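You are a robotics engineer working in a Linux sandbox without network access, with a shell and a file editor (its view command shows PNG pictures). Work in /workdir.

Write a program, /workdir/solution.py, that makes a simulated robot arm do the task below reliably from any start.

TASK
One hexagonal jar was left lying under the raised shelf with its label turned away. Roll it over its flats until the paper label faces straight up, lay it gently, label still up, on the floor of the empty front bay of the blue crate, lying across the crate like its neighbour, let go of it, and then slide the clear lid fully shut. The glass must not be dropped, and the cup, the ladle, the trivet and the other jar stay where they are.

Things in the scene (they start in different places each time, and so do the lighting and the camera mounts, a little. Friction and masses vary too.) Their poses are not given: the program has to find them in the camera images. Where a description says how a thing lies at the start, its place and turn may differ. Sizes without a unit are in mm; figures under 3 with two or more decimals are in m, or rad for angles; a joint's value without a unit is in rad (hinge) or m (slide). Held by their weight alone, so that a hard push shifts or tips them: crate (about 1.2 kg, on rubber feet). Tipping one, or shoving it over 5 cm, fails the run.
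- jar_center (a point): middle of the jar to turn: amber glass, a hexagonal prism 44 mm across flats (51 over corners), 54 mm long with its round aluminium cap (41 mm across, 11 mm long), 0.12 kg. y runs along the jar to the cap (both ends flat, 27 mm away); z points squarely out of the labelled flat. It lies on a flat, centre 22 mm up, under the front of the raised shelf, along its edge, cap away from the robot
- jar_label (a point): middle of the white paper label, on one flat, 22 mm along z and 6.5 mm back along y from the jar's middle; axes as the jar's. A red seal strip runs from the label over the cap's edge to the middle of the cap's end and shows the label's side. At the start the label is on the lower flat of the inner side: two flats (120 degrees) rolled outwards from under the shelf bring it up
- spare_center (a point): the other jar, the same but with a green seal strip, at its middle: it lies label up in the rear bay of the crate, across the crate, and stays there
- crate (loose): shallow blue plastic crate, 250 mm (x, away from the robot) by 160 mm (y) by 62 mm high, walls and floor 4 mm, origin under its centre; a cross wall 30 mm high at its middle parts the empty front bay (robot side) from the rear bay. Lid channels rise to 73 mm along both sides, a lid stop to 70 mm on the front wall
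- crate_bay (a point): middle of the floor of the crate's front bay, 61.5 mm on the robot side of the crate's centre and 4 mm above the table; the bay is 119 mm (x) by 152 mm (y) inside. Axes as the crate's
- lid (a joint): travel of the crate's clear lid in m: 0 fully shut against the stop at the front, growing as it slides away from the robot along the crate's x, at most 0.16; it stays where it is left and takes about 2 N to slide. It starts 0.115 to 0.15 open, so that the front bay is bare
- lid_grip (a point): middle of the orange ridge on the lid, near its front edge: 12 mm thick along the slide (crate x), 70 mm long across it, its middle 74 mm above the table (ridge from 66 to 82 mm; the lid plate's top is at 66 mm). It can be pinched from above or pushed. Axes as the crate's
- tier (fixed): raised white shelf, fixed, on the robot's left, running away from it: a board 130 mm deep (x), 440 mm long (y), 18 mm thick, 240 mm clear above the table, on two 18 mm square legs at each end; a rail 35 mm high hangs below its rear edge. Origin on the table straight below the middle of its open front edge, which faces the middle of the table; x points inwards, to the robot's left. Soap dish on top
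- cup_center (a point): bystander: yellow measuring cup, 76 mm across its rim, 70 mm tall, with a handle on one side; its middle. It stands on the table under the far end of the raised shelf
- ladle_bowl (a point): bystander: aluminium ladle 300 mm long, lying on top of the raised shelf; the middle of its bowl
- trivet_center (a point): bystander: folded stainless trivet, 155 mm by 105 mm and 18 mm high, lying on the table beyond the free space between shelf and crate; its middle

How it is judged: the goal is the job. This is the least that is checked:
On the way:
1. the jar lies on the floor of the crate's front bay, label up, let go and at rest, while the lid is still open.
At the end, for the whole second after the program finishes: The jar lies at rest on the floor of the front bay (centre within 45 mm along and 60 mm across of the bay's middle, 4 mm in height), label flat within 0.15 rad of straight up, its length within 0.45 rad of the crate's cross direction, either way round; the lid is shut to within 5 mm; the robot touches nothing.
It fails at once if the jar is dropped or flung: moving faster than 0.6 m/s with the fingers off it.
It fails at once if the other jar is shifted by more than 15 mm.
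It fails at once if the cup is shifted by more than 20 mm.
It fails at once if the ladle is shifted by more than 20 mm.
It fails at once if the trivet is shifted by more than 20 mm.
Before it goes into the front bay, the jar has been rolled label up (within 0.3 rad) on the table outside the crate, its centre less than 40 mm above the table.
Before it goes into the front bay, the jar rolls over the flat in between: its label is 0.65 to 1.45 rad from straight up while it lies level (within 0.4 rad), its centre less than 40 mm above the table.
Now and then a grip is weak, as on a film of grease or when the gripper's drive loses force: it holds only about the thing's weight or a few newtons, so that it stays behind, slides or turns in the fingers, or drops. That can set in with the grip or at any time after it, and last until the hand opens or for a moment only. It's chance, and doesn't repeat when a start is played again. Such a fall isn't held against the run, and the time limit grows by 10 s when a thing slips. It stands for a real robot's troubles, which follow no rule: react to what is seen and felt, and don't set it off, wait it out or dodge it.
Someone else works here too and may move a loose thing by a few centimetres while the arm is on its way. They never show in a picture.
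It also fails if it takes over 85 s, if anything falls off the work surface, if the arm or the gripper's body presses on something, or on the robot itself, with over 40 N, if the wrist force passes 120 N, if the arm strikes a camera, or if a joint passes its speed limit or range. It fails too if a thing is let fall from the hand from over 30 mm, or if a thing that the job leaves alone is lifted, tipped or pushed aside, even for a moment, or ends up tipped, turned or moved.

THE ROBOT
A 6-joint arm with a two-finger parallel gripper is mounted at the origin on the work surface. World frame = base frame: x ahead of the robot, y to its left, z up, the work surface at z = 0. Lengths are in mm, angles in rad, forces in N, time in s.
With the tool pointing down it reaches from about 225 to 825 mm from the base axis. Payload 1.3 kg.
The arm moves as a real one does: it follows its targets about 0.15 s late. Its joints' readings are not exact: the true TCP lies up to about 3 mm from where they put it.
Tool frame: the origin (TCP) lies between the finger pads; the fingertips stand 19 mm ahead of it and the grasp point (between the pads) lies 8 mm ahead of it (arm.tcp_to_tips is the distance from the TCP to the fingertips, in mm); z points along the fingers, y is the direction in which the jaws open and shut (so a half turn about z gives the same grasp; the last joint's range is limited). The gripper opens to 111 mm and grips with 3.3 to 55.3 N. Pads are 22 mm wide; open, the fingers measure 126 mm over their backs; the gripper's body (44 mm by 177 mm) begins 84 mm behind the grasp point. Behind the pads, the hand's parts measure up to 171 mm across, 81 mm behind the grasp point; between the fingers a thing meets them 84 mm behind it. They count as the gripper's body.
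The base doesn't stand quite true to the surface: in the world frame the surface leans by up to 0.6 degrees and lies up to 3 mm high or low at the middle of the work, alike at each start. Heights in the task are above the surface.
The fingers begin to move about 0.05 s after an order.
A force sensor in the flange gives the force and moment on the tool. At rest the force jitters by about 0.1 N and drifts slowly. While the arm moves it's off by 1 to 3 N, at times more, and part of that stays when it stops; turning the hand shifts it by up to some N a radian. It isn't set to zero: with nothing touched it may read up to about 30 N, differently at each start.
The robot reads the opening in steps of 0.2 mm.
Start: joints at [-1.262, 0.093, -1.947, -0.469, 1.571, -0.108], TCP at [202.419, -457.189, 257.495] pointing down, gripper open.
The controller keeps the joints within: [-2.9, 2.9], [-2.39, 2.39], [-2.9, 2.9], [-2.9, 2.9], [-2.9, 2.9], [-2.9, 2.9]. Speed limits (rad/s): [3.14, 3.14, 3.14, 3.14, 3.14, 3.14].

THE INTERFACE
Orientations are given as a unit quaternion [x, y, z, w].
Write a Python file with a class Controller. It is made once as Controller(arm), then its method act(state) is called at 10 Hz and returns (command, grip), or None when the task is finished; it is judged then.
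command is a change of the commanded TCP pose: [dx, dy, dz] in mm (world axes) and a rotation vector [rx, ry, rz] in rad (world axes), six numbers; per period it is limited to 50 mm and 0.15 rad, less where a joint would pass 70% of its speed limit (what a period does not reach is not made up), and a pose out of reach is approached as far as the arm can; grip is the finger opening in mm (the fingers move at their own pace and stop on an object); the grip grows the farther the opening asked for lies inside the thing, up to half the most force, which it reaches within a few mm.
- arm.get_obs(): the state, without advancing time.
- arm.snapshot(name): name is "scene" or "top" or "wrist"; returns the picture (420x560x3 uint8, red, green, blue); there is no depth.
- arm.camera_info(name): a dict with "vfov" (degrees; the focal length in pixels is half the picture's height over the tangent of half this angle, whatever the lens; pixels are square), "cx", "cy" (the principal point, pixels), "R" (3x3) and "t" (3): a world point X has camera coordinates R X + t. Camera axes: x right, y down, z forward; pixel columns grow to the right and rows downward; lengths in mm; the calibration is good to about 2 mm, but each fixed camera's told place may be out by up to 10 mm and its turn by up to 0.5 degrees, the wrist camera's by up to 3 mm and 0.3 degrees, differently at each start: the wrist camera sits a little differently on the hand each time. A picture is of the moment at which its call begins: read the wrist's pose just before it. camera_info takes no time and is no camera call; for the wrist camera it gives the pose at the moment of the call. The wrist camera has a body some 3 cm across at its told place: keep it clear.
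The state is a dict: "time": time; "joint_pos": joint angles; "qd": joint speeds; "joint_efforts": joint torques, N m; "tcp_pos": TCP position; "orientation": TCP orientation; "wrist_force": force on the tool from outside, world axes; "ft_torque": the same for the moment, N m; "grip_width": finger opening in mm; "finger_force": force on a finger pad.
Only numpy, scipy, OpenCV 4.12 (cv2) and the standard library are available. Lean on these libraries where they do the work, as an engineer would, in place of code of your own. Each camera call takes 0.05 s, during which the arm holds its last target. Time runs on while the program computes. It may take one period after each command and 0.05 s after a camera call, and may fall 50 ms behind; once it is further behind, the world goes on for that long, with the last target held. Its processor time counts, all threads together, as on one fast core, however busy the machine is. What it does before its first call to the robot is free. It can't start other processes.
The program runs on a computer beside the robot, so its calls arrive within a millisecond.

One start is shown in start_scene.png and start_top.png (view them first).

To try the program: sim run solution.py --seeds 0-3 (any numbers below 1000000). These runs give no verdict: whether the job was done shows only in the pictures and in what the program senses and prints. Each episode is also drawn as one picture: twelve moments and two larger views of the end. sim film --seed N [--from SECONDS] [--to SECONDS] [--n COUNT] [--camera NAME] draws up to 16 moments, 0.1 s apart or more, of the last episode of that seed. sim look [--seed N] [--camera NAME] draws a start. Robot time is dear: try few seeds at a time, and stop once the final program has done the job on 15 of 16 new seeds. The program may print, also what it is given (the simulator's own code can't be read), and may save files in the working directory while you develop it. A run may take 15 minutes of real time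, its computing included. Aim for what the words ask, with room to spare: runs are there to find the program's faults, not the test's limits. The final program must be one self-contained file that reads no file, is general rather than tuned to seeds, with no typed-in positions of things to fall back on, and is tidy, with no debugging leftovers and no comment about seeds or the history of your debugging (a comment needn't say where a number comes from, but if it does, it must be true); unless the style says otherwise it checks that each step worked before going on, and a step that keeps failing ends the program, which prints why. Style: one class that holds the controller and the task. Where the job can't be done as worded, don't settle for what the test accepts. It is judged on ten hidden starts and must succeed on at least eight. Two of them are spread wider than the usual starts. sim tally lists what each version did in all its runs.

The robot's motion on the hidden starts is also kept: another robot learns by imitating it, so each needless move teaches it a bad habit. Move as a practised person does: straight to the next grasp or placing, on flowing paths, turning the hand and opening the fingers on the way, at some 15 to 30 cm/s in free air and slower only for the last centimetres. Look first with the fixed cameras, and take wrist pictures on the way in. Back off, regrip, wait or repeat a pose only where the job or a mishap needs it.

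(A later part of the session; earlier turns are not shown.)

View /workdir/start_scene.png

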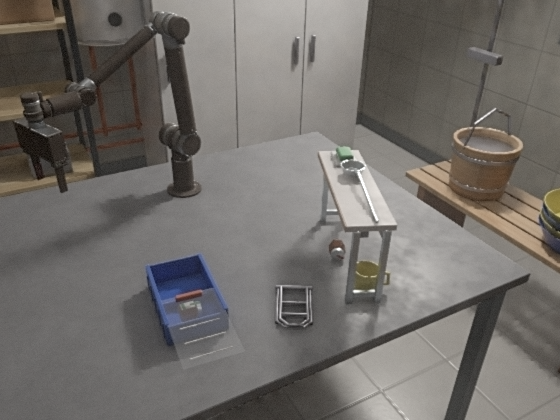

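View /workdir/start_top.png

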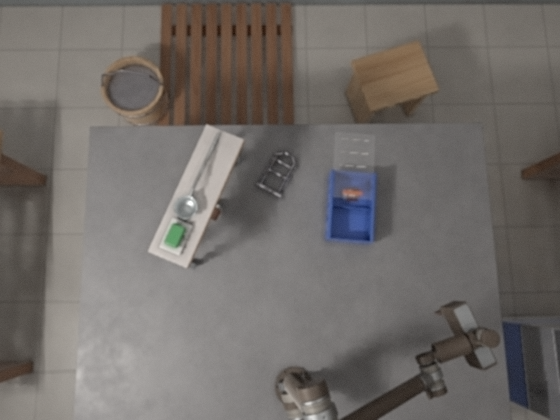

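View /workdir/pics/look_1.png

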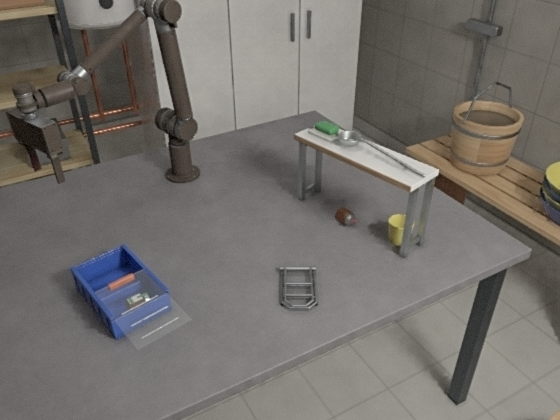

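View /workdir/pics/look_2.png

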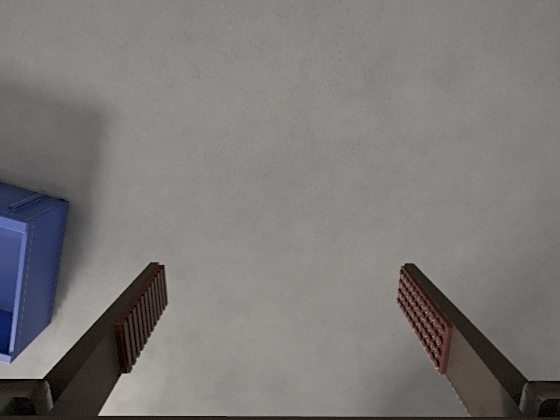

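```bash
cd /workdir; mkdir -p data; cat > grab.py <<'E'
import numpy as np, pickle, os, glob
class Controller:
    def __init__(s, arm): s.arm=arm
    def act(s, st):
        d={'st':st}
        for n in ('scene','top','wrist'):
            d[n]=(s.arm.camera_info(n), s.arm.snapshot(n))
        k=int(abs(d['top'][0]['t'][0]*1000))
        pickle.dump(d,open(f'data/g_{k}.pkl','wb'))
        print(k, [a for a in dir(s.arm) if a[0]!='_'], s.arm.tcp_to_tips)
        print(st)
        for n in ('scene','top','wrist'):
            c=d[n][0]; R=np.array(c['R']); print(n,c, -R.T@np.array(c['t']))
        return None
E
time sim run grab.py --seeds 0-7; ls data pics
```

```text
seed 0: ran (1.45 s)
  peaks (forces smoothed over 0.04 s; joint_speed as a share of its limit): {'wrist_N': 0.54, 'joint_speed': 0.01}
  printed:
    59579 ['IKError', 'camera_info', 'get_obs', 'snapshot', 'tcp_to_tips'] 19.0
    {'time': 0.0, 'joint_pos': array([-1.26306296,  0.10435386, -1.94821589, -0.45882651,  1.57022852,
           -0.10767767]), 'qd': array([ 0.00223399, -0.01346379,  0.02663995, -0.03250627, -0.00200181,
           -0.00054615]), 'joint_efforts': array([ 4.14942234e-02, -1.06937514e+01,  1.14963762e+01, -1.85766970e+00,
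            4.22653588e-04,  1.90718101e-03]), 'tcp_pos': array([ 201.04443636, -455.65051043,  249.68301349]), 'orientation': array([ 0.83767152, -0.54605377, -0.00906207, -0.0070423 ]), 'wrist_force': array([  4.49738235,   7.97015534, -13.30702666]), 'ft_torque': array([ 0.24779725, -0.03061819,  0.06673168]), 'finger_force': 0.0, 'grip_width': 111.166}
    scene {'vfov': 44.199288283212816, 'cx': 269.3019396881271, 'cy': 210.60219507076985, 'R': array([[ 0.4673987 ,  0.88403693,  0.00414277],
           [ 0.48043267, -0.25006997, -0.84062444],
           [-0.74210707,  0.39489709, -0.5416026 ]]), 't': array([-319.51592144, -109.08641892, 1973.49878062])} [1666.29740639 -524.14429433  978.47504829]
    top {'vfov': 49.95095591825752, 'cx': 276.70849509968366, 'cy': 211.78481188630874, 'R': array([[ 0.00812009, -0.99996245,  0.00302602],
           [-0.98799855, -0.00848966, -0.15422965],
           [ 0.15424955, -0.00173735, -0.98803039]]), 't': array([  59.57920588,  592.18527059, 1546.34059793])} [ 346.07206561   67.29094977 1618.98374753]
    wrist {'vfov': 58.19683374192932, 'cx': 276.17687883916045, 'cy': 214.3453560342187, 'R': array([[-0.91508044, -0.40326185, -0.002769  ],
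           [-0.38440781,  0.87018032,  0.30824803],
           [-0.12189514,  0.28313617, -0.95130199]]), 't': array([  2.72233174, 432.47906083, 554.4947926 ])} [ 236.32970146 -532.23448637  394.18872117]
seed 1: ran (1.45 s)
  peaks (forces smoothed over 0.04 s; joint_speed as a share of its limit): {'wrist_N': 0.54, 'joint_speed': 0.01}
  printed:
    52222 ['IKError', 'camera_info', 'get_obs', 'snapshot', 'tcp_to_tips'] 19.0
    {'time': 0.0, 'joint_pos': array([-1.26302906,  0.10438494, -1.94826318, -0.45886026,  1.57023809,
           -0.10758799]), 'qd': array([ 0.00159236, -0.01301149,  0.0267768 , -0.03215872, -0.00021635,
            0.00026344]), 'joint_efforts': array([ 4.25131349e-02, -1.06999127e+01,  1.14987017e+01, -1.85697192e+00,
            5.61479978e-03,  4.40323549e-03]), 'tcp_pos': array([ 201.05907226, -455.63465854,  249.65141587]), 'orientation': array([ 0.83765605, -0.54607703, -0.00907674, -0.00705956]), 'wrist_force': array([ 1.00073028, -8.07860151, -3.44435899]), 'ft_torque': array([0.02547638, 0.00962878, 0.00540751]), 'finger_force': 0.0, 'grip_width': 111.166}
    scene {'vfov': 44.199288283212816, 'cx': 269.3019396881271, 'cy': 210.60219507076985, 'R': array([[ 0.47633948,  0.87908519, -0.01760504],
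           [ 0.48976319, -0.28190453, -0.82502234],
           [-0.73022785,  0.38436841, -0.56482582]]), 't': array([-328.31918915, -146.30525525, 1950.24553694])} [1652.16993165 -502.23635175  975.06386249]
    top {'vfov': 49.95095591825752, 'cx': 276.70849509968366, 'cy': 211.78481188630874, 'R': array([[ 0.01437623, -0.99969251,  0.02020414],
           [-0.98717802, -0.01740308, -0.15867164],
           [ 0.15897447, -0.01766398, -0.98712466]]), 't': array([  52.22270596,  591.12326244, 1524.54415153])} [ 340.42953441   89.42353488 1597.65451706]
    wrist {'vfov': 58.19683374192932, 'cx': 276.17687883916045, 'cy': 214.3453560342187, 'R': array([[-0.91508044, -0.40326185, -0.002769  ],
           [-0.38440781,  0.87018032,  0.30824803],
           [-0.12189514,  0.28313617, -0.95130199]]), 't': array([  2.72040429, 432.47906867, 554.49396957])} [ 236.32784038 -532.23503743  394.18793046]
seed 2: ran (1.45 s)
  peaks (forces smoothed over 0.04 s; joint_speed as a share of its limit): {'wrist_N': 0.54, 'joint_speed': 0.01}
  printed:
    94849 ['IKError', 'camera_info', 'get_obs', 'snapshot', 'tcp_to_tips'] 19.0
    {'time': 0.0, 'joint_pos': array([-1.26298342,  0.1043861 , -1.94824137, -0.45882967,  1.5702012 ,
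           -0.10756079]), 'qd': array([ 0.00147665, -0.01359079,  0.02815916, -0.03178534, -0.00066594,
           -0.0012284 ]), 'joint_efforts': array([ 4.15111027e-02, -1.07040544e+01,  1.14961926e+01, -1.85776337e+00,
            8.48998444e-04, -3.35683916e-03]), 'tcp_pos': array([ 201.07315807, -455.62932448,  249.65601665]), 'orientation': array([ 0.83766114, -0.5460691 , -0.00909252, -0.00704809]), 'wrist_force': array([ -0.34228179,  -2.68345947, -11.54758323]), 'ft_torque': array([ 0.07726597, -0.1687302 ,  0.0387026 ]), 'finger_force': 0.0, 'grip_width': 111.166}
    scene {'vfov': 44.199288283212816, 'cx': 269.3019396881271, 'cy': 210.60219507076985, 'R': array([[ 0.46976684,  0.88267444,  0.01431591],
           [ 0.48451276, -0.24423807, -0.83999711],
           [-0.73794749,  0.40153903, -0.54240198]]), 't': array([-346.4564308 , -100.23468132, 1932.64919411])} [1637.51235521 -494.70696736  969.03573734]
    top {'vfov': 49.95095591825752, 'cx': 276.70849509968366, 'cy': 211.78481188630874, 'R': array([[ 0.00165679, -0.99973858, -0.02280422],
           [-0.98774193,  0.00192339, -0.15608386],
           [ 0.15608692,  0.02278328, -0.98748053]]), 't': array([  94.84995639,  587.73875048, 1528.68145073])} [ 341.76988339   58.86633227 1603.44268142]
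    wrist {'vfov': 58.19683374192932, 'cx': 276.17687883916045, 'cy': 214.3453560342187, 'R': array([[-0.91508044, -0.40326185, -0.002769  ],
           [-0.38440781,  0.87018032,  0.30824803],
           [-0.12189514,  0.28313617, -0.95130199]]), 't': array([  2.71677063, 432.48080916, 554.49416213])} [ 236.32520782 -532.23807181  394.18756708]
seed 3: ran (1.45 s)
  peaks (forces smoothed over 0.04 s; joint_speed as a share of its limit): {'wrist_N': 0.54, 'joint_speed': 0.01}
  printed:
    45937 ['IKError', 'camera_info', 'get_obs', 'snapshot', 'tcp_to_tips'] 19.0
    {'time': 0.0, 'joint_pos': array([-1.2630163 ,  0.10438   , -1.94827523, -0.45883353,  1.57028373,
           -0.10760586]), 'qd': array([ 0.00132385, -0.01271146,  0.02767067, -0.03160064, -0.00141145,
           -0.00101051]), 'joint_efforts': array([ 3.75785190e-02, -1.07110130e+01,  1.14951340e+01, -1.85249199e+00,
            3.06622415e-03, -6.46076279e-04]), 'tcp_pos': array([ 201.07070568, -455.61955504,  249.64430043]), 'orientation': array([ 0.83766411, -0.54606432, -0.00907539, -0.00708796]), 'wrist_force': array([3.90801925, 0.30958258, 1.00033546]), 'ft_torque': array([-0.0137056 , -0.05052262,  0.03876312]), 'finger_force': 0.0, 'grip_width': 111.166}
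    scene {'vfov': 44.199288283212816, 'cx': 269.3019396881271, 'cy': 210.60219507076985, 'R': array([[ 0.45864353,  0.88858937, -0.00741872],
           [ 0.48043803, -0.25498299, -0.8391442 ],
           [-0.74754626,  0.38130382, -0.54385842]]), 't': array([-313.26370395, -107.55080878, 1953.69273068])} [1655.82356977 -494.01132614  969.95758981]
    top {'vfov': 49.95095591825752, 'cx': 276.70849509968366, 'cy': 211.78481188630874, 'R': array([[ 1.49991048e-02, -9.99884236e-01,  2.55752239e-03],
           [-9.92348800e-01, -1.51994684e-02, -1.22526878e-01],
           [ 1.22551567e-01, -7.00160788e-04, -9.92461900e-01]]), 't': array([  45.93716413,  568.69115732, 1577.7743408 ])} [ 370.29225337   55.68034529 1635.44338703]
    wrist {'vfov': 58.19683374192932, 'cx': 276.17687883916045, 'cy': 214.3453560342187, 'R': array([[-0.91508044, -0.40326185, -0.002769  ],
           [-0.38440781,  0.87018032,  0.30824803],
           [-0.12189514,  0.28313617, -0.95130199]]), 't': array([  2.72064588, 432.47922775, 554.49423706])} [ 236.32815521 -532.23515417  394.18813656]
seed 4: ran (1.45 s)
  peaks (forces smoothed over 0.04 s; joint_speed as a share of its limit): {'wrist_N': 0.54, 'joint_speed': 0.01}
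  printed:
    74462 ['IKError', 'camera_info', 'get_obs', 'snapshot', 'tcp_to_tips'] 19.0
    {'time': 0.0, 'joint_pos': array([-1.26302107,  0.10438636, -1.94825094, -0.45880634,  1.57024517,
           -0.10760817]), 'qd': array([ 0.0016686 , -0.01295533,  0.02730521, -0.03253427, -0.0016564 ,
           -0.00032544]), 'joint_efforts': array([ 4.06916815e-02, -1.07077001e+01,  1.14951130e+01, -1.85590008e+00,
           -3.35303125e-03, -2.54345539e-03]), 'tcp_pos': array([ 201.06205947, -455.6262135 ,  249.64796819]), 'orientation': array([ 0.83766351, -0.54606513, -0.00909115, -0.007076  ]), 'wrist_force': array([-10.09509051,  -1.14024971,  -2.88351829]), 'ft_torque': array([-0.05126372,  0.2729099 ,  0.0916199 ]), 'finger_force': 0.0, 'grip_width': 111.166}
    scene {'vfov': 44.199288283212816, 'cx': 269.3019396881271, 'cy': 210.60219507076985, 'R': array([[ 0.43928639,  0.89828873,  0.01023879],
           [ 0.47000217, -0.22010029, -0.85478291],
           [-0.76558829,  0.38030675, -0.51888471]]), 't': array([-294.16232978,  -73.02075663, 1979.32553901])} [1678.88987838 -504.58004933  967.63673278]
    top {'vfov': 49.95095591825752, 'cx': 276.70849509968366, 'cy': 211.78481188630874, 'R': array([[-0.02971005, -0.99955531, -0.00255019],
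           [-0.98756467,  0.0297475 , -0.15437327],
           [ 0.15438048, -0.00206796, -0.98800931]]), 't': array([  74.4626072 ,  601.80948774, 1545.15486081])} [ 357.99632558   59.72248395 1619.72057439]
    wrist {'vfov': 58.19683374192932, 'cx': 276.17687883916045, 'cy': 214.3453560342187, 'R': array([[-0.91508044, -0.40326185, -0.002769  ],
           [-0.38440781,  0.87018032,  0.30824803],
           [-0.12189514,  0.28313617, -0.95130199]]), 't': array([  2.72081478, 432.47867709, 554.49374601])} [ 236.32803824 -532.23446785  394.18783963]
seed 5: ran (1.45 s)
  peaks (forces smoothed over 0.04 s; joint_speed as a share of its limit): {'wrist_N': 0.54, 'joint_speed': 0.01}
  printed:
    59204 ['IKError', 'camera_info', 'get_obs', 'snapshot', 'tcp_to_tips'] 19.0
    {'time': 0.0, 'joint_pos': array([-1.26301375,  0.10435041, -1.94825976, -0.45888523,  1.57025161,
           -0.10765077]), 'qd': array([ 0.00202213, -0.01219582,  0.02711677, -0.03294825, -0.00094219,
           -0.00056074]), 'joint_efforts': array([ 4.11564421e-02, -1.07163116e+01,  1.14904068e+01, -1.85373445e+00,
           -4.61411520e-03,  2.21522983e-03]), 'tcp_pos': array([ 201.07018283, -455.63545487,  249.67388559]), 'orientation': array([ 0.83767762, -0.5460446 , -0.00904795, -0.0070451 ]), 'wrist_force': array([ 1.54353171, -9.27250909, -1.91441056]), 'ft_torque': array([-0.64834947, -0.05946254, -0.24915999]), 'finger_force': 0.0, 'grip_width': 111.166}
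    scene {'vfov': 44.199288283212816, 'cx': 269.3019396881271, 'cy': 210.60219507076985, 'R': array([[ 0.45485311,  0.89053124, -0.00792181],
           [ 0.47568989, -0.25046701, -0.8431995 ],
           [-0.75287965,  0.37976359, -0.53754241]]), 't': array([-310.95153987, -103.99646164, 1978.34921541])} [1680.36621239 -500.44062487  973.29354026]
    top {'vfov': 49.95095591825752, 'cx': 276.70849509968366, 'cy': 211.78481188630874, 'R': array([[-0.00956174, -0.99992999,  0.0069701 ],
           [-0.98889593,  0.008422  , -0.14837088],
           [ 0.14830179, -0.00831139, -0.98890723]]), 't': array([  59.20434277,  583.64808374, 1559.70918857])} [ 346.42565112   67.2480689  1628.5914031 ]
    wrist {'vfov': 58.19683374192932, 'cx': 276.17687883916045, 'cy': 214.3453560342187, 'R': array([[-0.91508044, -0.40326185, -0.002769  ],
           [-0.38440781,  0.87018032,  0.30824803],
           [-0.12189514,  0.28313617, -0.95130199]]), 't': array([  2.71795666, 432.48076195, 554.49463441])} [ 236.32633255 -532.23768617  394.1880342 ]
seed 6: ran (1.45 s)
  peaks (forces smoothed over 0.04 s; joint_speed as a share of its limit): {'wrist_N': 0.54, 'joint_speed': 0.01}
  printed:
    39542 ['IKError', 'camera_info', 'get_obs', 'snapshot', 'tcp_to_tips'] 19.0
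    {'time': 0.0, 'joint_pos': array([-1.26306601,  0.10434484, -1.94826098, -0.45884807,  1.57018994,
           -0.10756664]), 'qd': array([ 0.00126842, -0.01237509,  0.02763748, -0.03260753, -0.0015254 ,
           -0.00025622]), 'joint_efforts': array([ 3.92306168e-02, -1.07081960e+01,  1.14958817e+01, -1.85149689e+00,
            5.34574559e-03,  2.12876444e-03]), 'tcp_pos': array([ 201.03177725, -455.64175015,  249.67039412]), 'orientation': array([ 0.83764042, -0.54610131, -0.00908027, -0.00703147]), 'wrist_force': array([-3.88218945, 10.82013944,  1.14877059]), 'ft_torque': array([ 0.32751085,  0.14299322, -0.33193047]), 'finger_force': 0.0, 'grip_width': 111.166}
    scene {'vfov': 44.199288283212816, 'cx': 269.3019396881271, 'cy': 210.60219507076985, 'R': array([[ 0.43987658,  0.89797948,  0.01189295],
           [ 0.49776952, -0.2327678 , -0.83549067],
           [-0.74748518,  0.37343273, -0.54937592]]), 't': array([-303.44838489, -124.53311914, 1971.72735528])} [1669.30560516 -492.80439991  982.78217506]
    top {'vfov': 49.95095591825752, 'cx': 276.70849509968366, 'cy': 211.78481188630874, 'R': array([[ 0.01989786, -0.99966128,  0.01677476],
           [-0.98491073, -0.02248372, -0.17159644],
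           [ 0.17191548, -0.01310724, -0.9850245 ]]), 't': array([  39.54264047,  607.19820316, 1517.37604672])} [ 336.38878671   73.06992714 1598.18231608]
    wrist {'vfov': 58.19683374192932, 'cx': 276.17687883916045, 'cy': 214.3453560342187, 'R': array([[-0.91508044, -0.40326185, -0.002769  ],
           [-0.38440781,  0.87018032,  0.30824803],
           [-0.12189514,  0.28313617, -0.95130199]]), 't': array([  2.72063043, 432.47892527, 554.49392062])} [ 236.32798623 -532.23480759  394.18792872]
seed 7: ran (1.45 s)
  peaks (forces smoothed over 0.04 s; joint_speed as a share of its limit): {'wrist_N': 0.54, 'joint_speed': 0.01}
  printed:
    65542 ['IKError', 'camera_info', 'get_obs', 'snapshot', 'tcp_to_tips'] 19.0
    {'time': 0.0, 'joint_pos': array([-1.26305358,  0.10438752, -1.94826821, -0.45889825,  1.57024544,
           -0.10763979]), 'qd': array([ 0.00140002, -0.01314   ,  0.02761815, -0.03203655, -0.00045879,
           -0.00108248]), 'joint_efforts': array([ 4.05696768e-02, -1.07028985e+01,  1.14920733e+01, -1.84701593e+00,
           -2.75126702e-03, -6.50657778e-03]), 'tcp_pos': array([ 201.0512075 , -455.64503854,  249.65368862]), 'orientation': array([ 0.83766361, -0.54606574, -0.00906239, -0.00705314]), 'wrist_force': array([ 2.31617911, -7.55905219,  0.75687653]), 'ft_torque': array([-0.16745028, -0.0665855 , -0.08753365]), 'finger_force': 0.0, 'grip_width': 111.166}
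    scene {'vfov': 44.199288283212816, 'cx': 269.3019396881271, 'cy': 210.60219507076985, 'R': array([[ 0.49285732,  0.86968309, -0.02725775],
           [ 0.46094414, -0.28753474, -0.839556  ],
           [-0.73798521,  0.40121702, -0.54258892]]), 't': array([-335.0984652 , -105.4344932 , 1933.05044558])} [1640.31777459 -514.45934705  951.19956765]
    top {'vfov': 49.95095591825752, 'cx': 276.70849509968366, 'cy': 211.78481188630874, 'R': array([[ 0.03133464, -0.99949256, -0.00572427],
           [-0.98445324, -0.02987184, -0.17308808],
           [ 0.17282925,  0.01105893, -0.98488971]]), 't': array([  65.54206483,  599.45476195, 1526.19094803])} [ 324.31100611   66.53759198 1607.26342082]
    wrist {'vfov': 58.19683374192932, 'cx': 276.17687883916045, 'cy': 214.3453560342187, 'R': array([[-0.91508044, -0.40326185, -0.002769  ],
           [-0.38440781,  0.87018032,  0.30824803],
           [-0.12189514,  0.28313617, -0.95130199]]), 't': array([  2.71961481, 432.47793065, 554.49245778])} [ 236.3264962  -532.23393747  394.18684089]
8 run
data:
g_39542.pkl
g_45937.pkl
g_52222.pkl
g_59204.pkl
g_59579.pkl
g_65542.pkl
g_74462.pkl
g_94849.pkl

pics:
look_1.png
look_2.png

real	0m11.272s
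user	0m0.044s
sys	0m0.004s
```

```bash
cd /workdir; i=0; for k in 59579 52222 94849 45937 74462 59204 39542 65542; do mv data/g_$k.pkl data/s$i.pkl; i=$((i+1)); done
cat > v.py <<'E'
import pickle,cv2,numpy as np
for n,sl in (('top',np.s_[90:330,90:450]),('scene',np.s_[100:400,40:490])):
    ims=[pickle.load(open(f'data/s{i}.pkl','rb'))[n][1][sl][:,:,::-1] for i in range(8)]
    for h in (0,1):
        a=ims[4*h:4*h+4]
        m=np.vstack([np.hstack(a[:2]),np.hstack(a[2:])])
        cv2.imwrite(f'pics/m_{n}{h}.png',cv2.resize(m,None,fx=2,fy=2,interpolation=cv2.INTER_CUBIC))
E
python3 v.py
```

View /workdir/pics/m_top0.png

View /workdir/pics/m_top1.png

View /workdir/pics/m_scene0.png

View /workdir/pics/m_scene1.png

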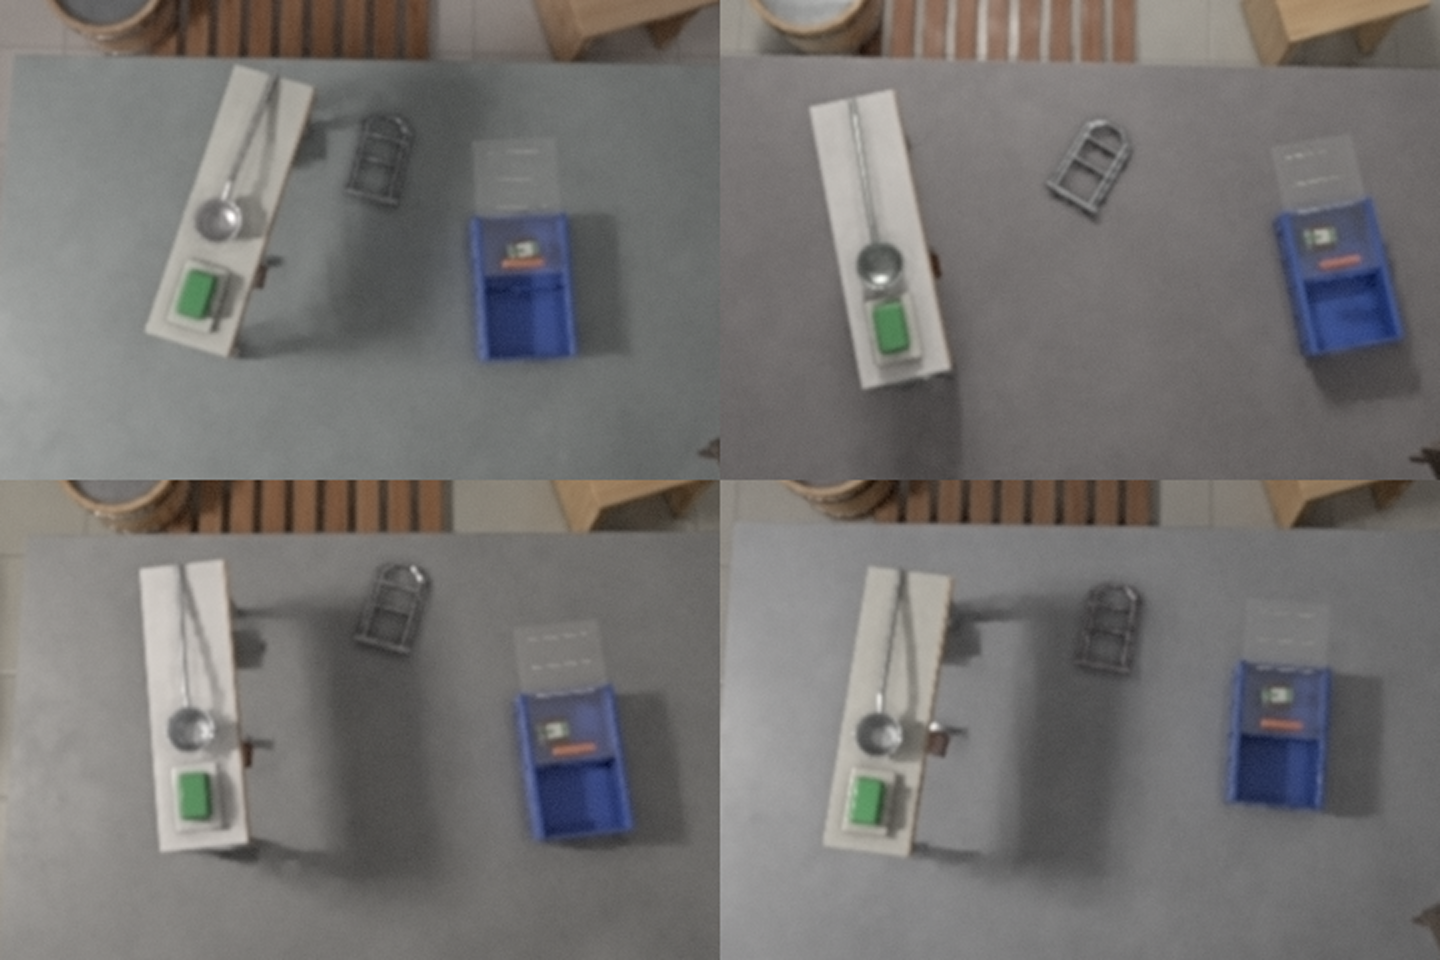

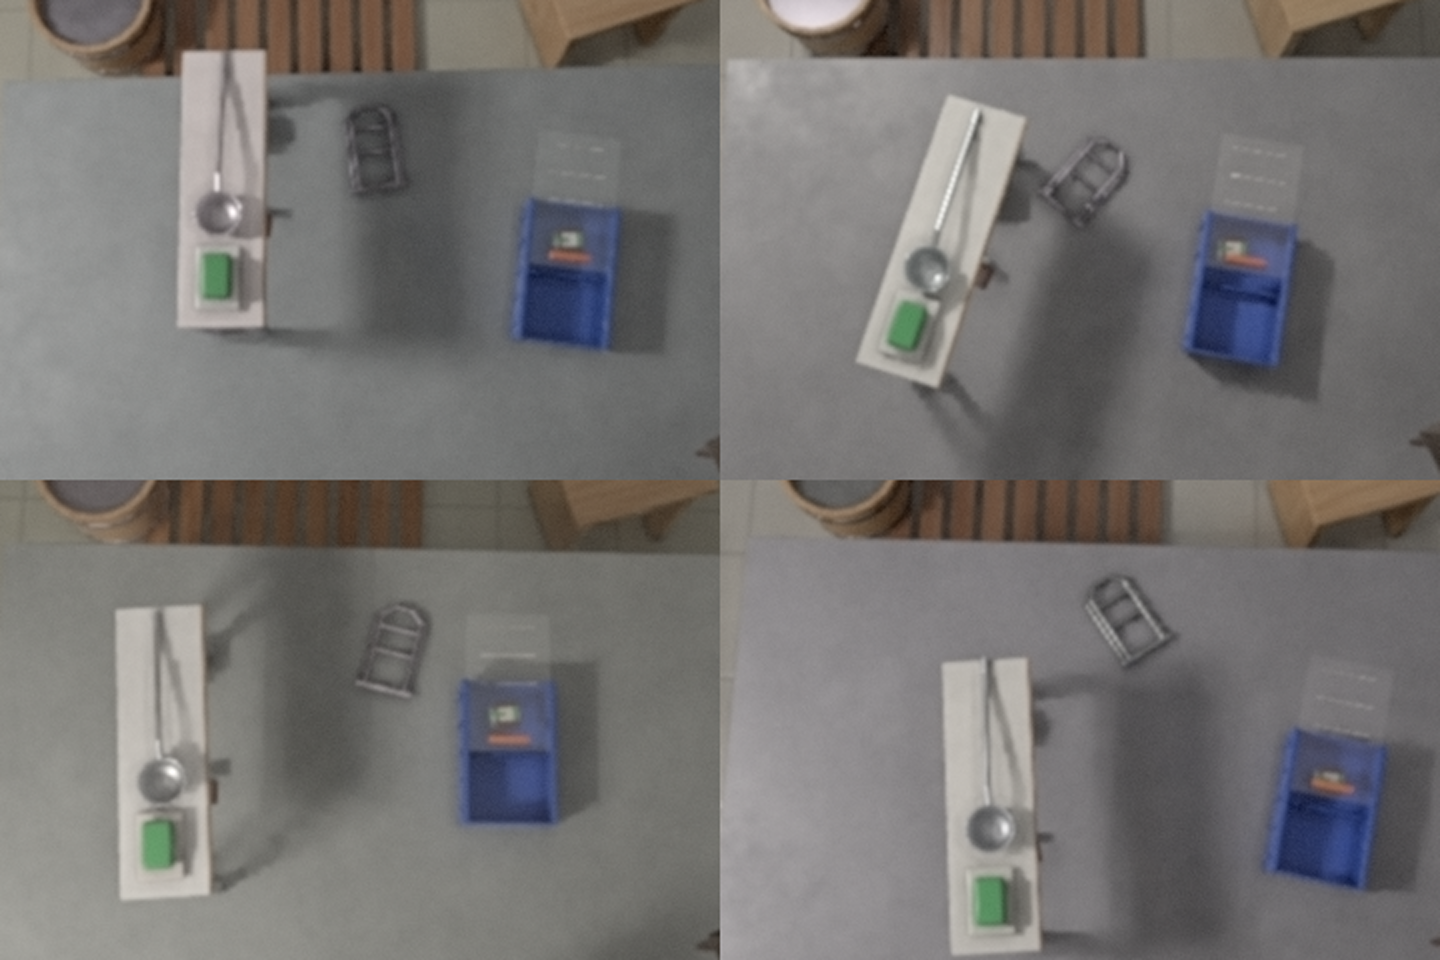

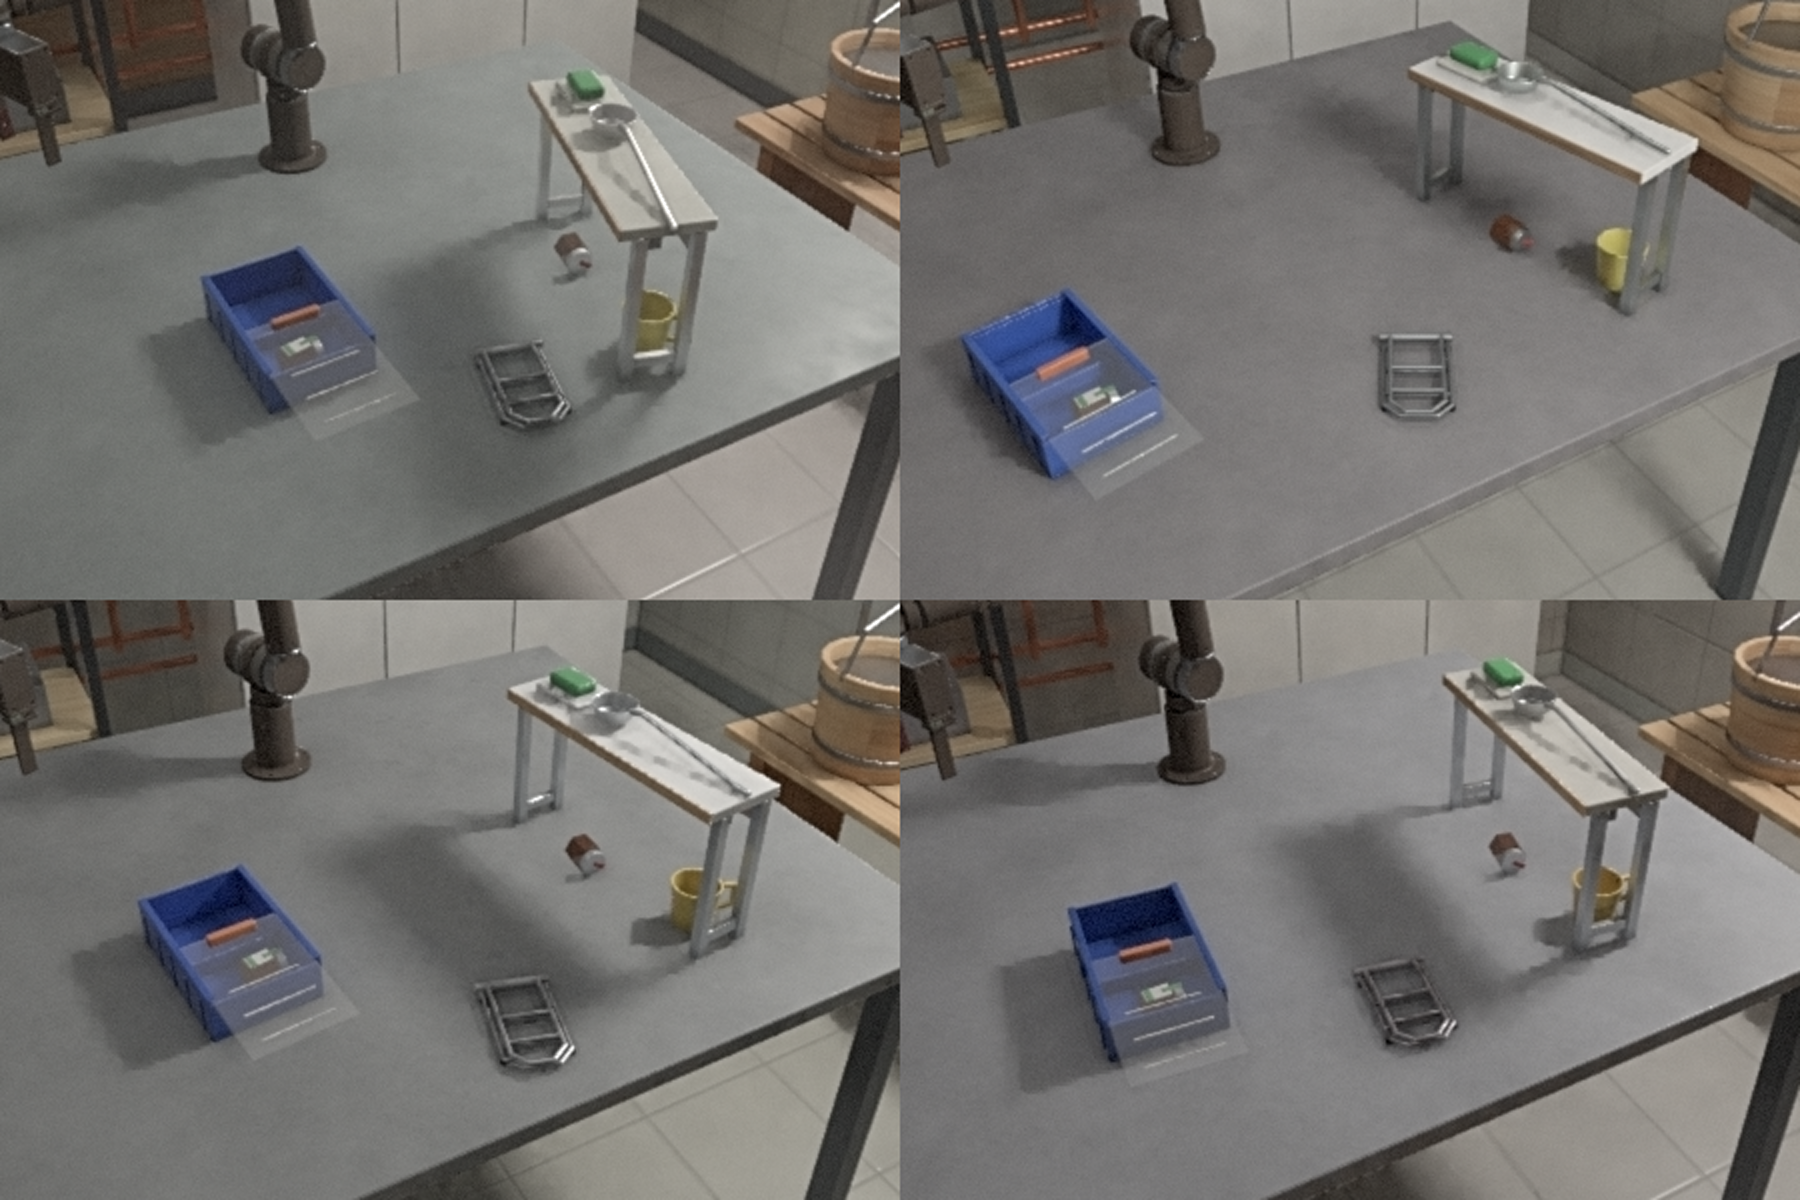

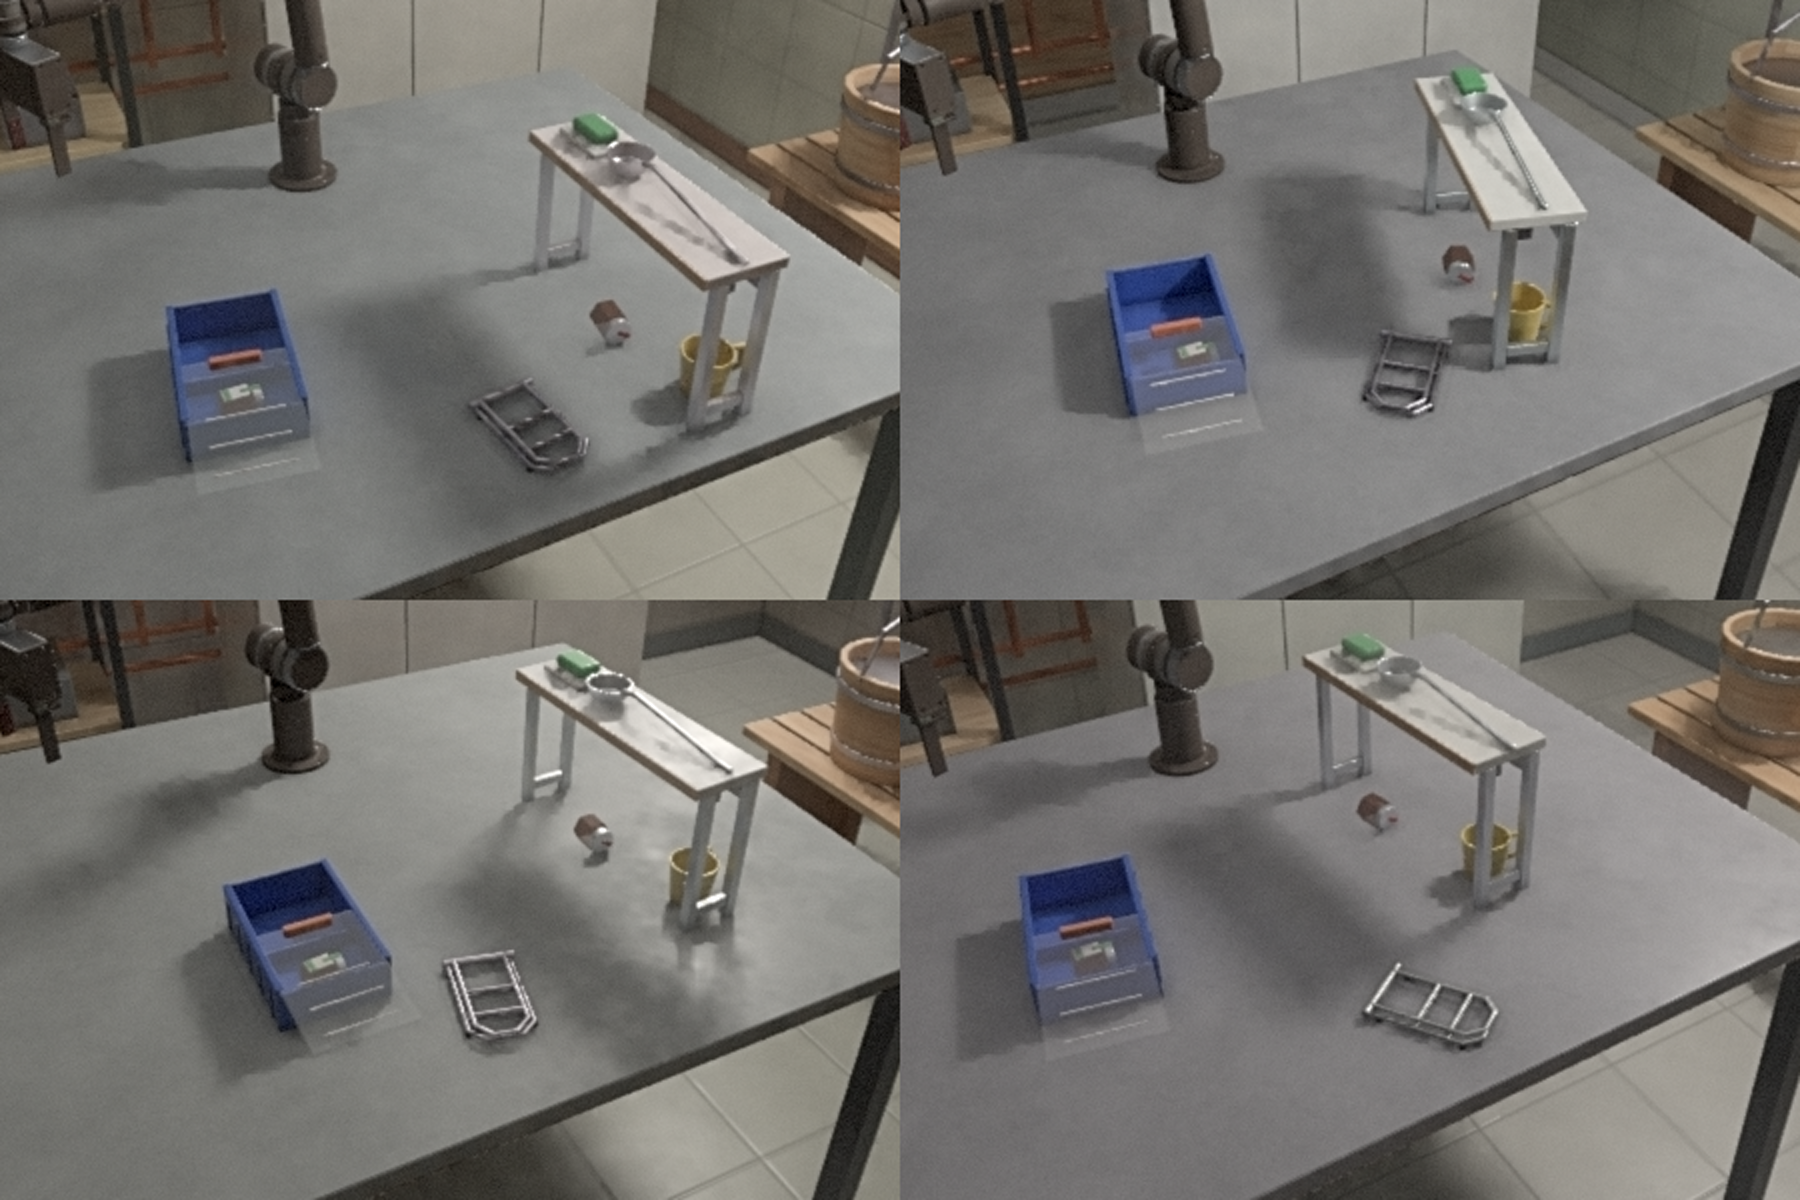

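```bash
cd /workdir; cat > lay.py <<'E'
import pickle,cv2,numpy as np
def back(c,uv,z):
    f=210/np.tan(np.radians(c['vfov'])/2); R=np.array(c['R']); o=-R.T@c['t']
    uv=np.atleast_2d(uv).astype(float)
    d=np.c_[(uv[:,0]-c['cx'])/f,(uv[:,1]-c['cy'])/f,np.ones(len(uv))]@R
    return o+d*((z-o[2])/d[:,2])[:,None]
out=[]
for i in range(8):
    D=pickle.load(open(f'data/s{i}.pkl','rb'))
    c,im=D['top']; hsv=cv2.cvtColor(im,cv2.COLOR_RGB2HSV)
    m=((hsv[...,2]>160)&(hsv[...,1]<50)).astype(np.uint8); m[:100]=0
    m=cv2.morphologyEx(m,cv2.MORPH_CLOSE,np.ones((5,5)))
    cs=max(cv2.findContours(m,0,1)[0],key=cv2.contourArea)[:,0]
    r=cv2.minAreaRect(back(c,cs,258)[:,:2].astype(np.float32))
    b=((hsv[...,0]>105)&(hsv[...,0]<125)&(hsv[...,1]>100)).astype(np.uint8); b[:,480:]=0
    cb=max(cv2.findContours(b,0,1)[0],key=cv2.contourArea)[:,0]
    rb=cv2.minAreaRect(back(c,cb,62)[:,:2].astype(np.float32))
    c2,im2=D['scene']; h2=cv2.cvtColor(cv2.GaussianBlur(im2,(3,3),0),cv2.COLOR_RGB2HSV)
    j=(((h2[...,0]<14)|(h2[...,0]>170))&(h2[...,1]>90)).astype(np.uint8); j[:190]=0; j[:,:250]=0;j[:,400:]=0
    n,l,s,ce=cv2.connectedComponentsWithStats(j); k=1+np.argmax(s[1:,4])
    p=back(c2,ce[k],25)[0]
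    a=np.radians(r[2] if r[1][0]>r[1][1] else r[2]-90); n_=np.array([-np.sin(a),np.cos(a)]); u=np.array([np.cos(a),np.sin(a)])
    print(i,'shelf',np.round(r[0]),np.round(r[1]),round(np.degrees(a)),'crate',np.round(rb[0]),np.round(rb[1]),round(rb[2]),'jar',p.round(),'depth',round((p[:2]-r[0])@n_+65),'along',round((p[:2]-r[0])@u), np.median(h2[l==k],0))
    u0,v0=ce[k].astype(int); out.append(cv2.resize(im2[v0-20:v0+20,u0-20:u0+20,::-1],None,fx=8,fy=8,interpolation=cv2.INTER_CUBIC))
im=cv2.imread('start_scene.png')
cv2.imwrite('pics/a.png',np.vstack([np.hstack(out[:4]),np.hstack(out[4:]),cv2.resize(im[0:210,0:240],(1280,1120),interpolation=cv2.INTER_CUBIC)]))
E
python3 lay.py
```

View /workdir/pics/a.png

```text
Traceback (most recent call last):
  File "/workdir/lay.py", line 20, in <module>
    n,l,s,ce=cv2.connectedComponentsWithStats(j); k=1+np.argmax(s[1:,4])
                                                      ~~~~~~~~~^^^^^^^^^
ValueError: attempt to get argmax of an empty sequence
```

```text
The path /workdir/pics/a.png does not exist. Please provide a valid path.
```

```bash
cd /workdir; sed -i 's/h2\[...,1\]>90/h2[...,1]>65/; s/j\[:190\]=0/j[:175]=0/' lay.py; python3 lay.py
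```

View /workdir/pics/a.png

```text
Traceback (most recent call last):
  File "/workdir/lay.py", line 20, in <module>
    n,l,s,ce=cv2.connectedComponentsWithStats(j); k=1+np.argmax(s[1:,4])
                                                      ~~~~~~~~~^^^^^^^^^
ValueError: attempt to get argmax of an empty sequence
```

```text
The path /workdir/pics/a.png does not exist. Please provide a valid path.
```

```bash
cd /workdir; python3 -c "
import pickle,cv2
D=pickle.load(open('data/s0.pkl','rb'));im=D['scene'][1];print(im.shape,im.dtype,im[218:228,320:328].reshape(-1,3)[::5])
print(cv2.cvtColor(im,cv2.COLOR_RGB2HSV)[218:228,320:328].reshape(-1,3)[::5])
"; grep -n "j=" lay.py
```

```text
(420, 560, 3) uint8 [[103  99  94]
 [ 92  81  73]
 [ 86  76  69]
 [ 89  77  70]
 [ 94  81  73]
 [ 80  70  64]
 [ 90  76  68]
 [ 88  76  69]
 [ 77  68  63]
 [ 89  77  71]
 [ 76  67  61]
 [104  97  91]
 [ 75  67  61]
 [ 76  69  64]
 [135 132 127]
 [ 89  84  80]]
[[ 17  22 103]
 [ 13  53  92]
 [ 12  50  86]
 [ 11  54  89]
 [ 11  57  94]
 [ 11  51  80]
 [ 11  62  90]
 [ 11  55  88]
 [ 11  46  77]
 [ 10  52  89]
 [ 12  50  76]
 [ 14  32 104]
 [ 13  48  75]
 [ 13  40  76]
 [ 19  15 135]
 [ 13  26  89]]
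19:    j=(((h2[...,0]<14)|(h2[...,0]>170))&(h2[...,1]>65)).astype(np.uint8); j[:175]=0; j[:,:250]=0;j[:,400:]=0
```

```bash
cd /workdir; sed -i 's/h2\[...,1\]>65/h2[...,1]>40/' lay.py; python3 lay.py
```

View /workdir/pics/a.png

```text
0 shelf [614. 286.] [129. 437.] -16 crate [ 512. -198.] [236. 161.] 3 jar [501. 301.  25.] depth 48 along -112 [12. 50. 89.]
1 shelf [566. 391.] [437. 130.] 14 crate [ 537. -362.] [242. 169.] 11 jar [558. 336.  25.] depth 14 along -20 [10. 90. 76.]
2 shelf [589. 368.] [443. 133.] 6 crate [ 464. -257.] [134. 161.] 4 jar [507. 343.  25.] depth 50 along -85 [10. 88. 77.]
3 shelf [560. 376.] [129. 438.] -6 crate [ 489. -270.] [157. 124.] 85 jar [524. 345.  25.] depth 31 along -33 [ 9. 71. 84.]
4 shelf [670. 291.] [129. 435.] -1 crate [ 532. -278.] [161. 228.] 81 jar [625. 272.  25.] depth 46 along -45 [10. 61. 90.]
5 shelf [566. 290.] [132. 438.] -18 crate [ 472. -199.] [161. 192.] 78 jar [515. 266.  25.] depth 27 along -41 [ 9. 61. 84.]
6 shelf [147. 473.] [341. 361.] -89 crate [ 503. -180.] [152. 118.] 90 jar [468. 347.  25.] depth 384 along 131 [11. 54. 93.]
7 shelf [438. 235.] [438. 130.] 5 crate [ 460. -319.] [168. 241.] 80 jar [345. 212.  25.] depth 50 along -94 [ 7. 59. 80.]
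```

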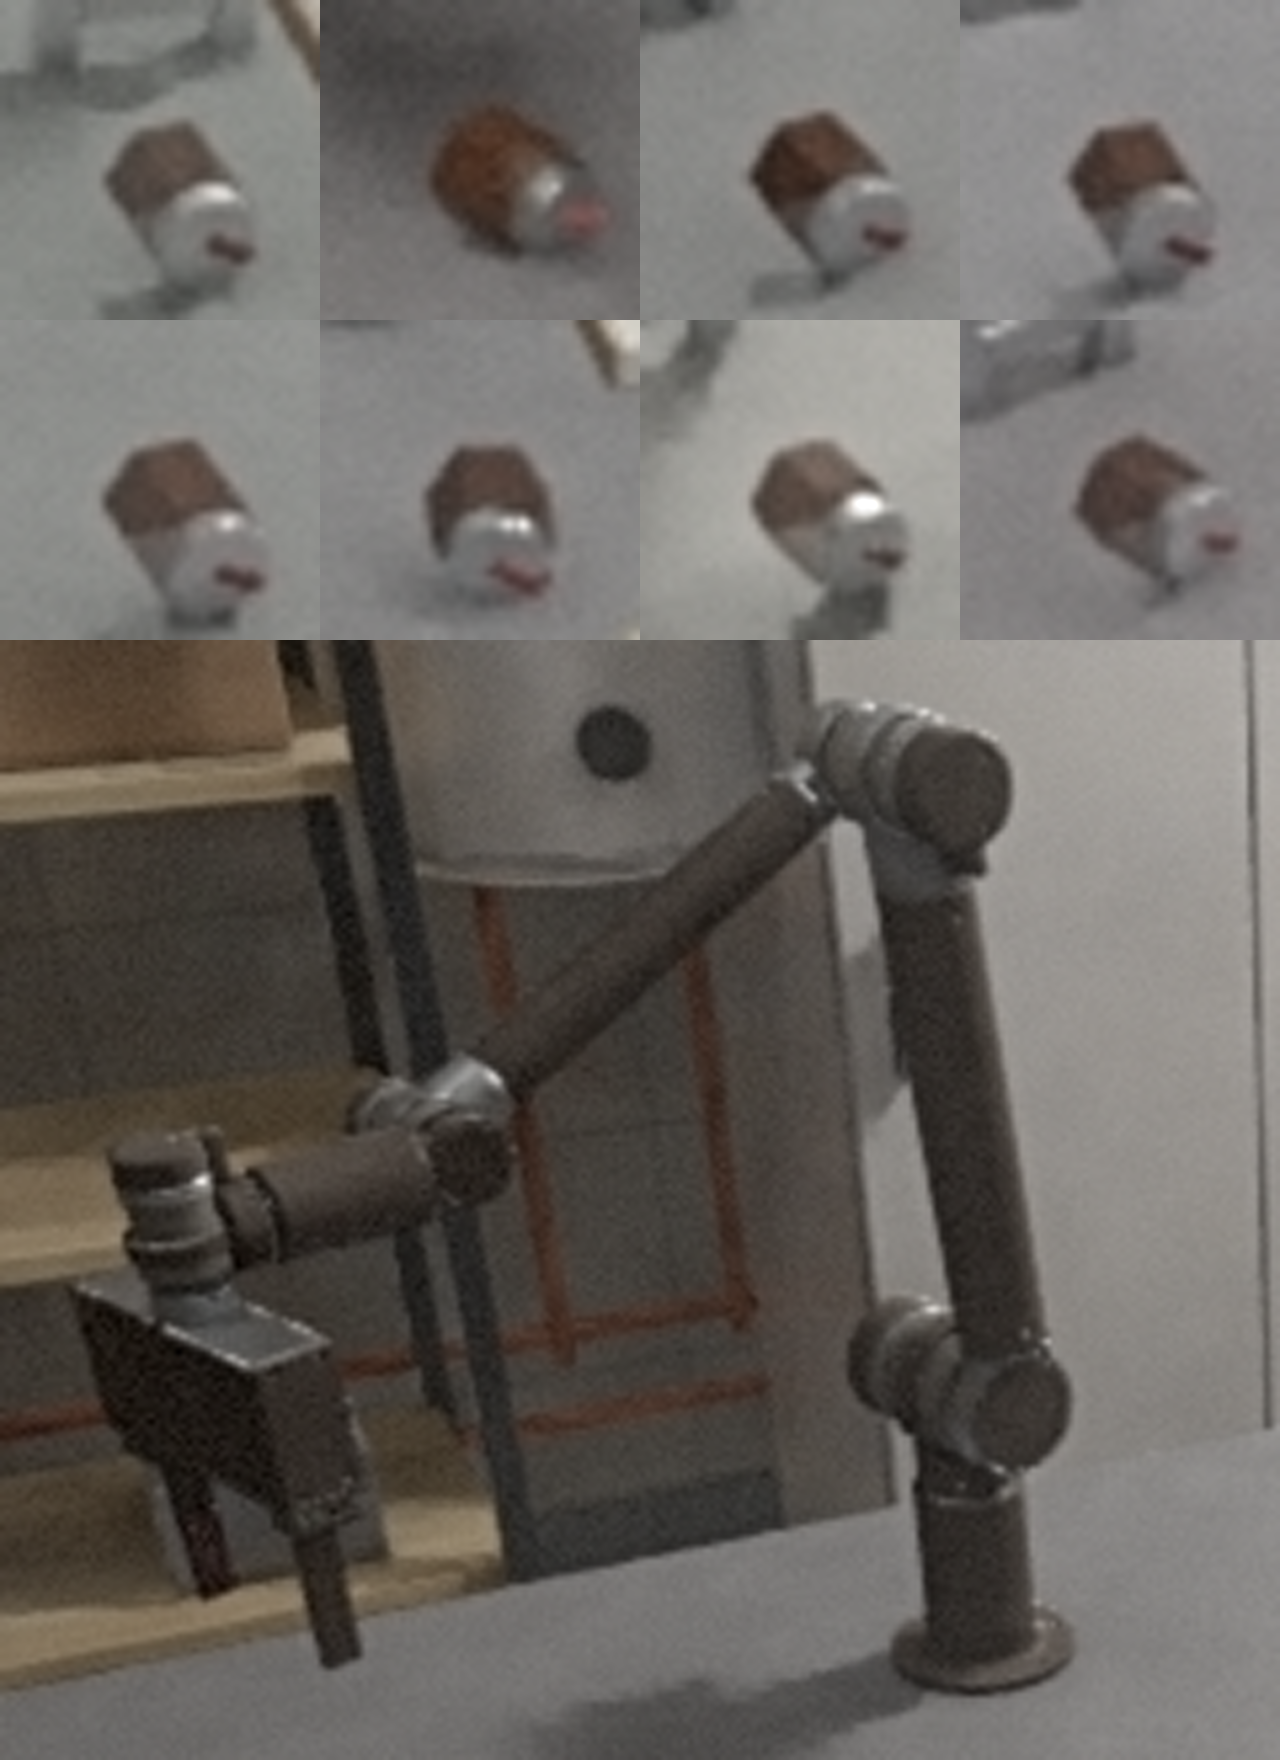

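```bash
cd /workdir; cat > ex1.py <<'E'
import numpy as np, pickle
from scipy.spatial.transform import Rotation as Ro
def ori(yaw,a):
    # yaw: heading of jaw axis
    u=np.array([np.cos(yaw),np.sin(yaw),0]); z=Ro.from_rotvec(u*a).apply([0,0,-1])
    return Ro.from_matrix(np.c_[np.cross(u,z),u,z])
class Controller:
    def __init__(s, arm): s.arm=arm; s.g=s.run(); s.log=[]; s.pics=[]; s.grip=111
    def act(s, st):
        s.st=st
        try: c=next(s.g)
        except StopIteration:
            pickle.dump((s.log,s.pics),open('data/ex1.pkl','wb')); return None
        s.log.append((st,s.p.copy(),s.r.as_quat())); return c,s.grip
    def snap(s):
        s.pics.append({n:(s.arm.camera_info(n),s.arm.snapshot(n)) for n in('wrist','scene','top')})
    def go(s,p,r,T,w=6):
        p0,r0=s.p.copy(),s.r; d=(r*r0.inv()).as_rotvec(); n=int(T*10)
        for i in range(1,n+w+1):
            t=min(i/n,1); k=t*t*(3-2*t); pn=p0+k*(np.array(p)-p0); rn=Ro.from_rotvec(d*k)*r0
            c=np.r_[pn-s.p,(rn*s.r.inv()).as_rotvec()]; s.p,s.r=pn,rn; yield c
        s.snap()
    def run(s):
        s.p=s.st['tcp_pos'].copy(); s.r=Ro.from_quat(s.st['orientation'])
        yield from s.go(s.p,s.r,.3)
        y=np.radians(-16); n=np.array([-np.sin(y),np.cos(y),0]); J=np.array([501,301,22.])
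        yield from s.go([430,-200,220],ori(-1.3,0),1.6)
        yield from s.go(J-n*220+[0,0,150],ori(y,.5),2)
        s.grip=85
        yield from s.go(J-n*100+[0,0,90],ori(y,.55),1)
        yield from s.go(J-n*45+[0,0,60],ori(y,.55),1)
        yield from s.go(J-n*120+[0,0,60],ori(y,1.1),1.5)
        yield from s.go(J-n*220+[0,0,60],ori(y,0),1.5)
        yield from s.go(J-n*220+[0,0,60],ori(y-1.2,-.6),1.8)
        yield from s.go([450,-198,130],ori(-1.52,.35),1.8)
        yield from s.go([540,-198,130],ori(-1.52,0),1)
E
sim run ex1.py --seeds 0; cat > an.py <<'E'
import pickle,numpy as np,cv2
from scipy.spatial.transform import Rotation as Ro
np.set_printoptions(precision=2,suppress=True,linewidth=200)
log,pics=pickle.load(open('data/ex1.pkl','rb'))
for st,p,q in log: print(round(st['time'],2),st['joint_pos'],p,st['tcp_pos']-p,(Ro.from_quat(st['orientation'])*Ro.from_quat(q).inv()).as_rotvec()*57.3,st['wrist_force'],round(st['grip_width'],1))
for n in('wrist','scene'):
  a=[p[n][1][:,:,::-1] for p in pics[1:10]]
  cv2.imwrite(f'pics/{n}.png',np.vstack([np.hstack(a[i:i+3]) for i in(0,3,6)]))
E
python3 an.py
```

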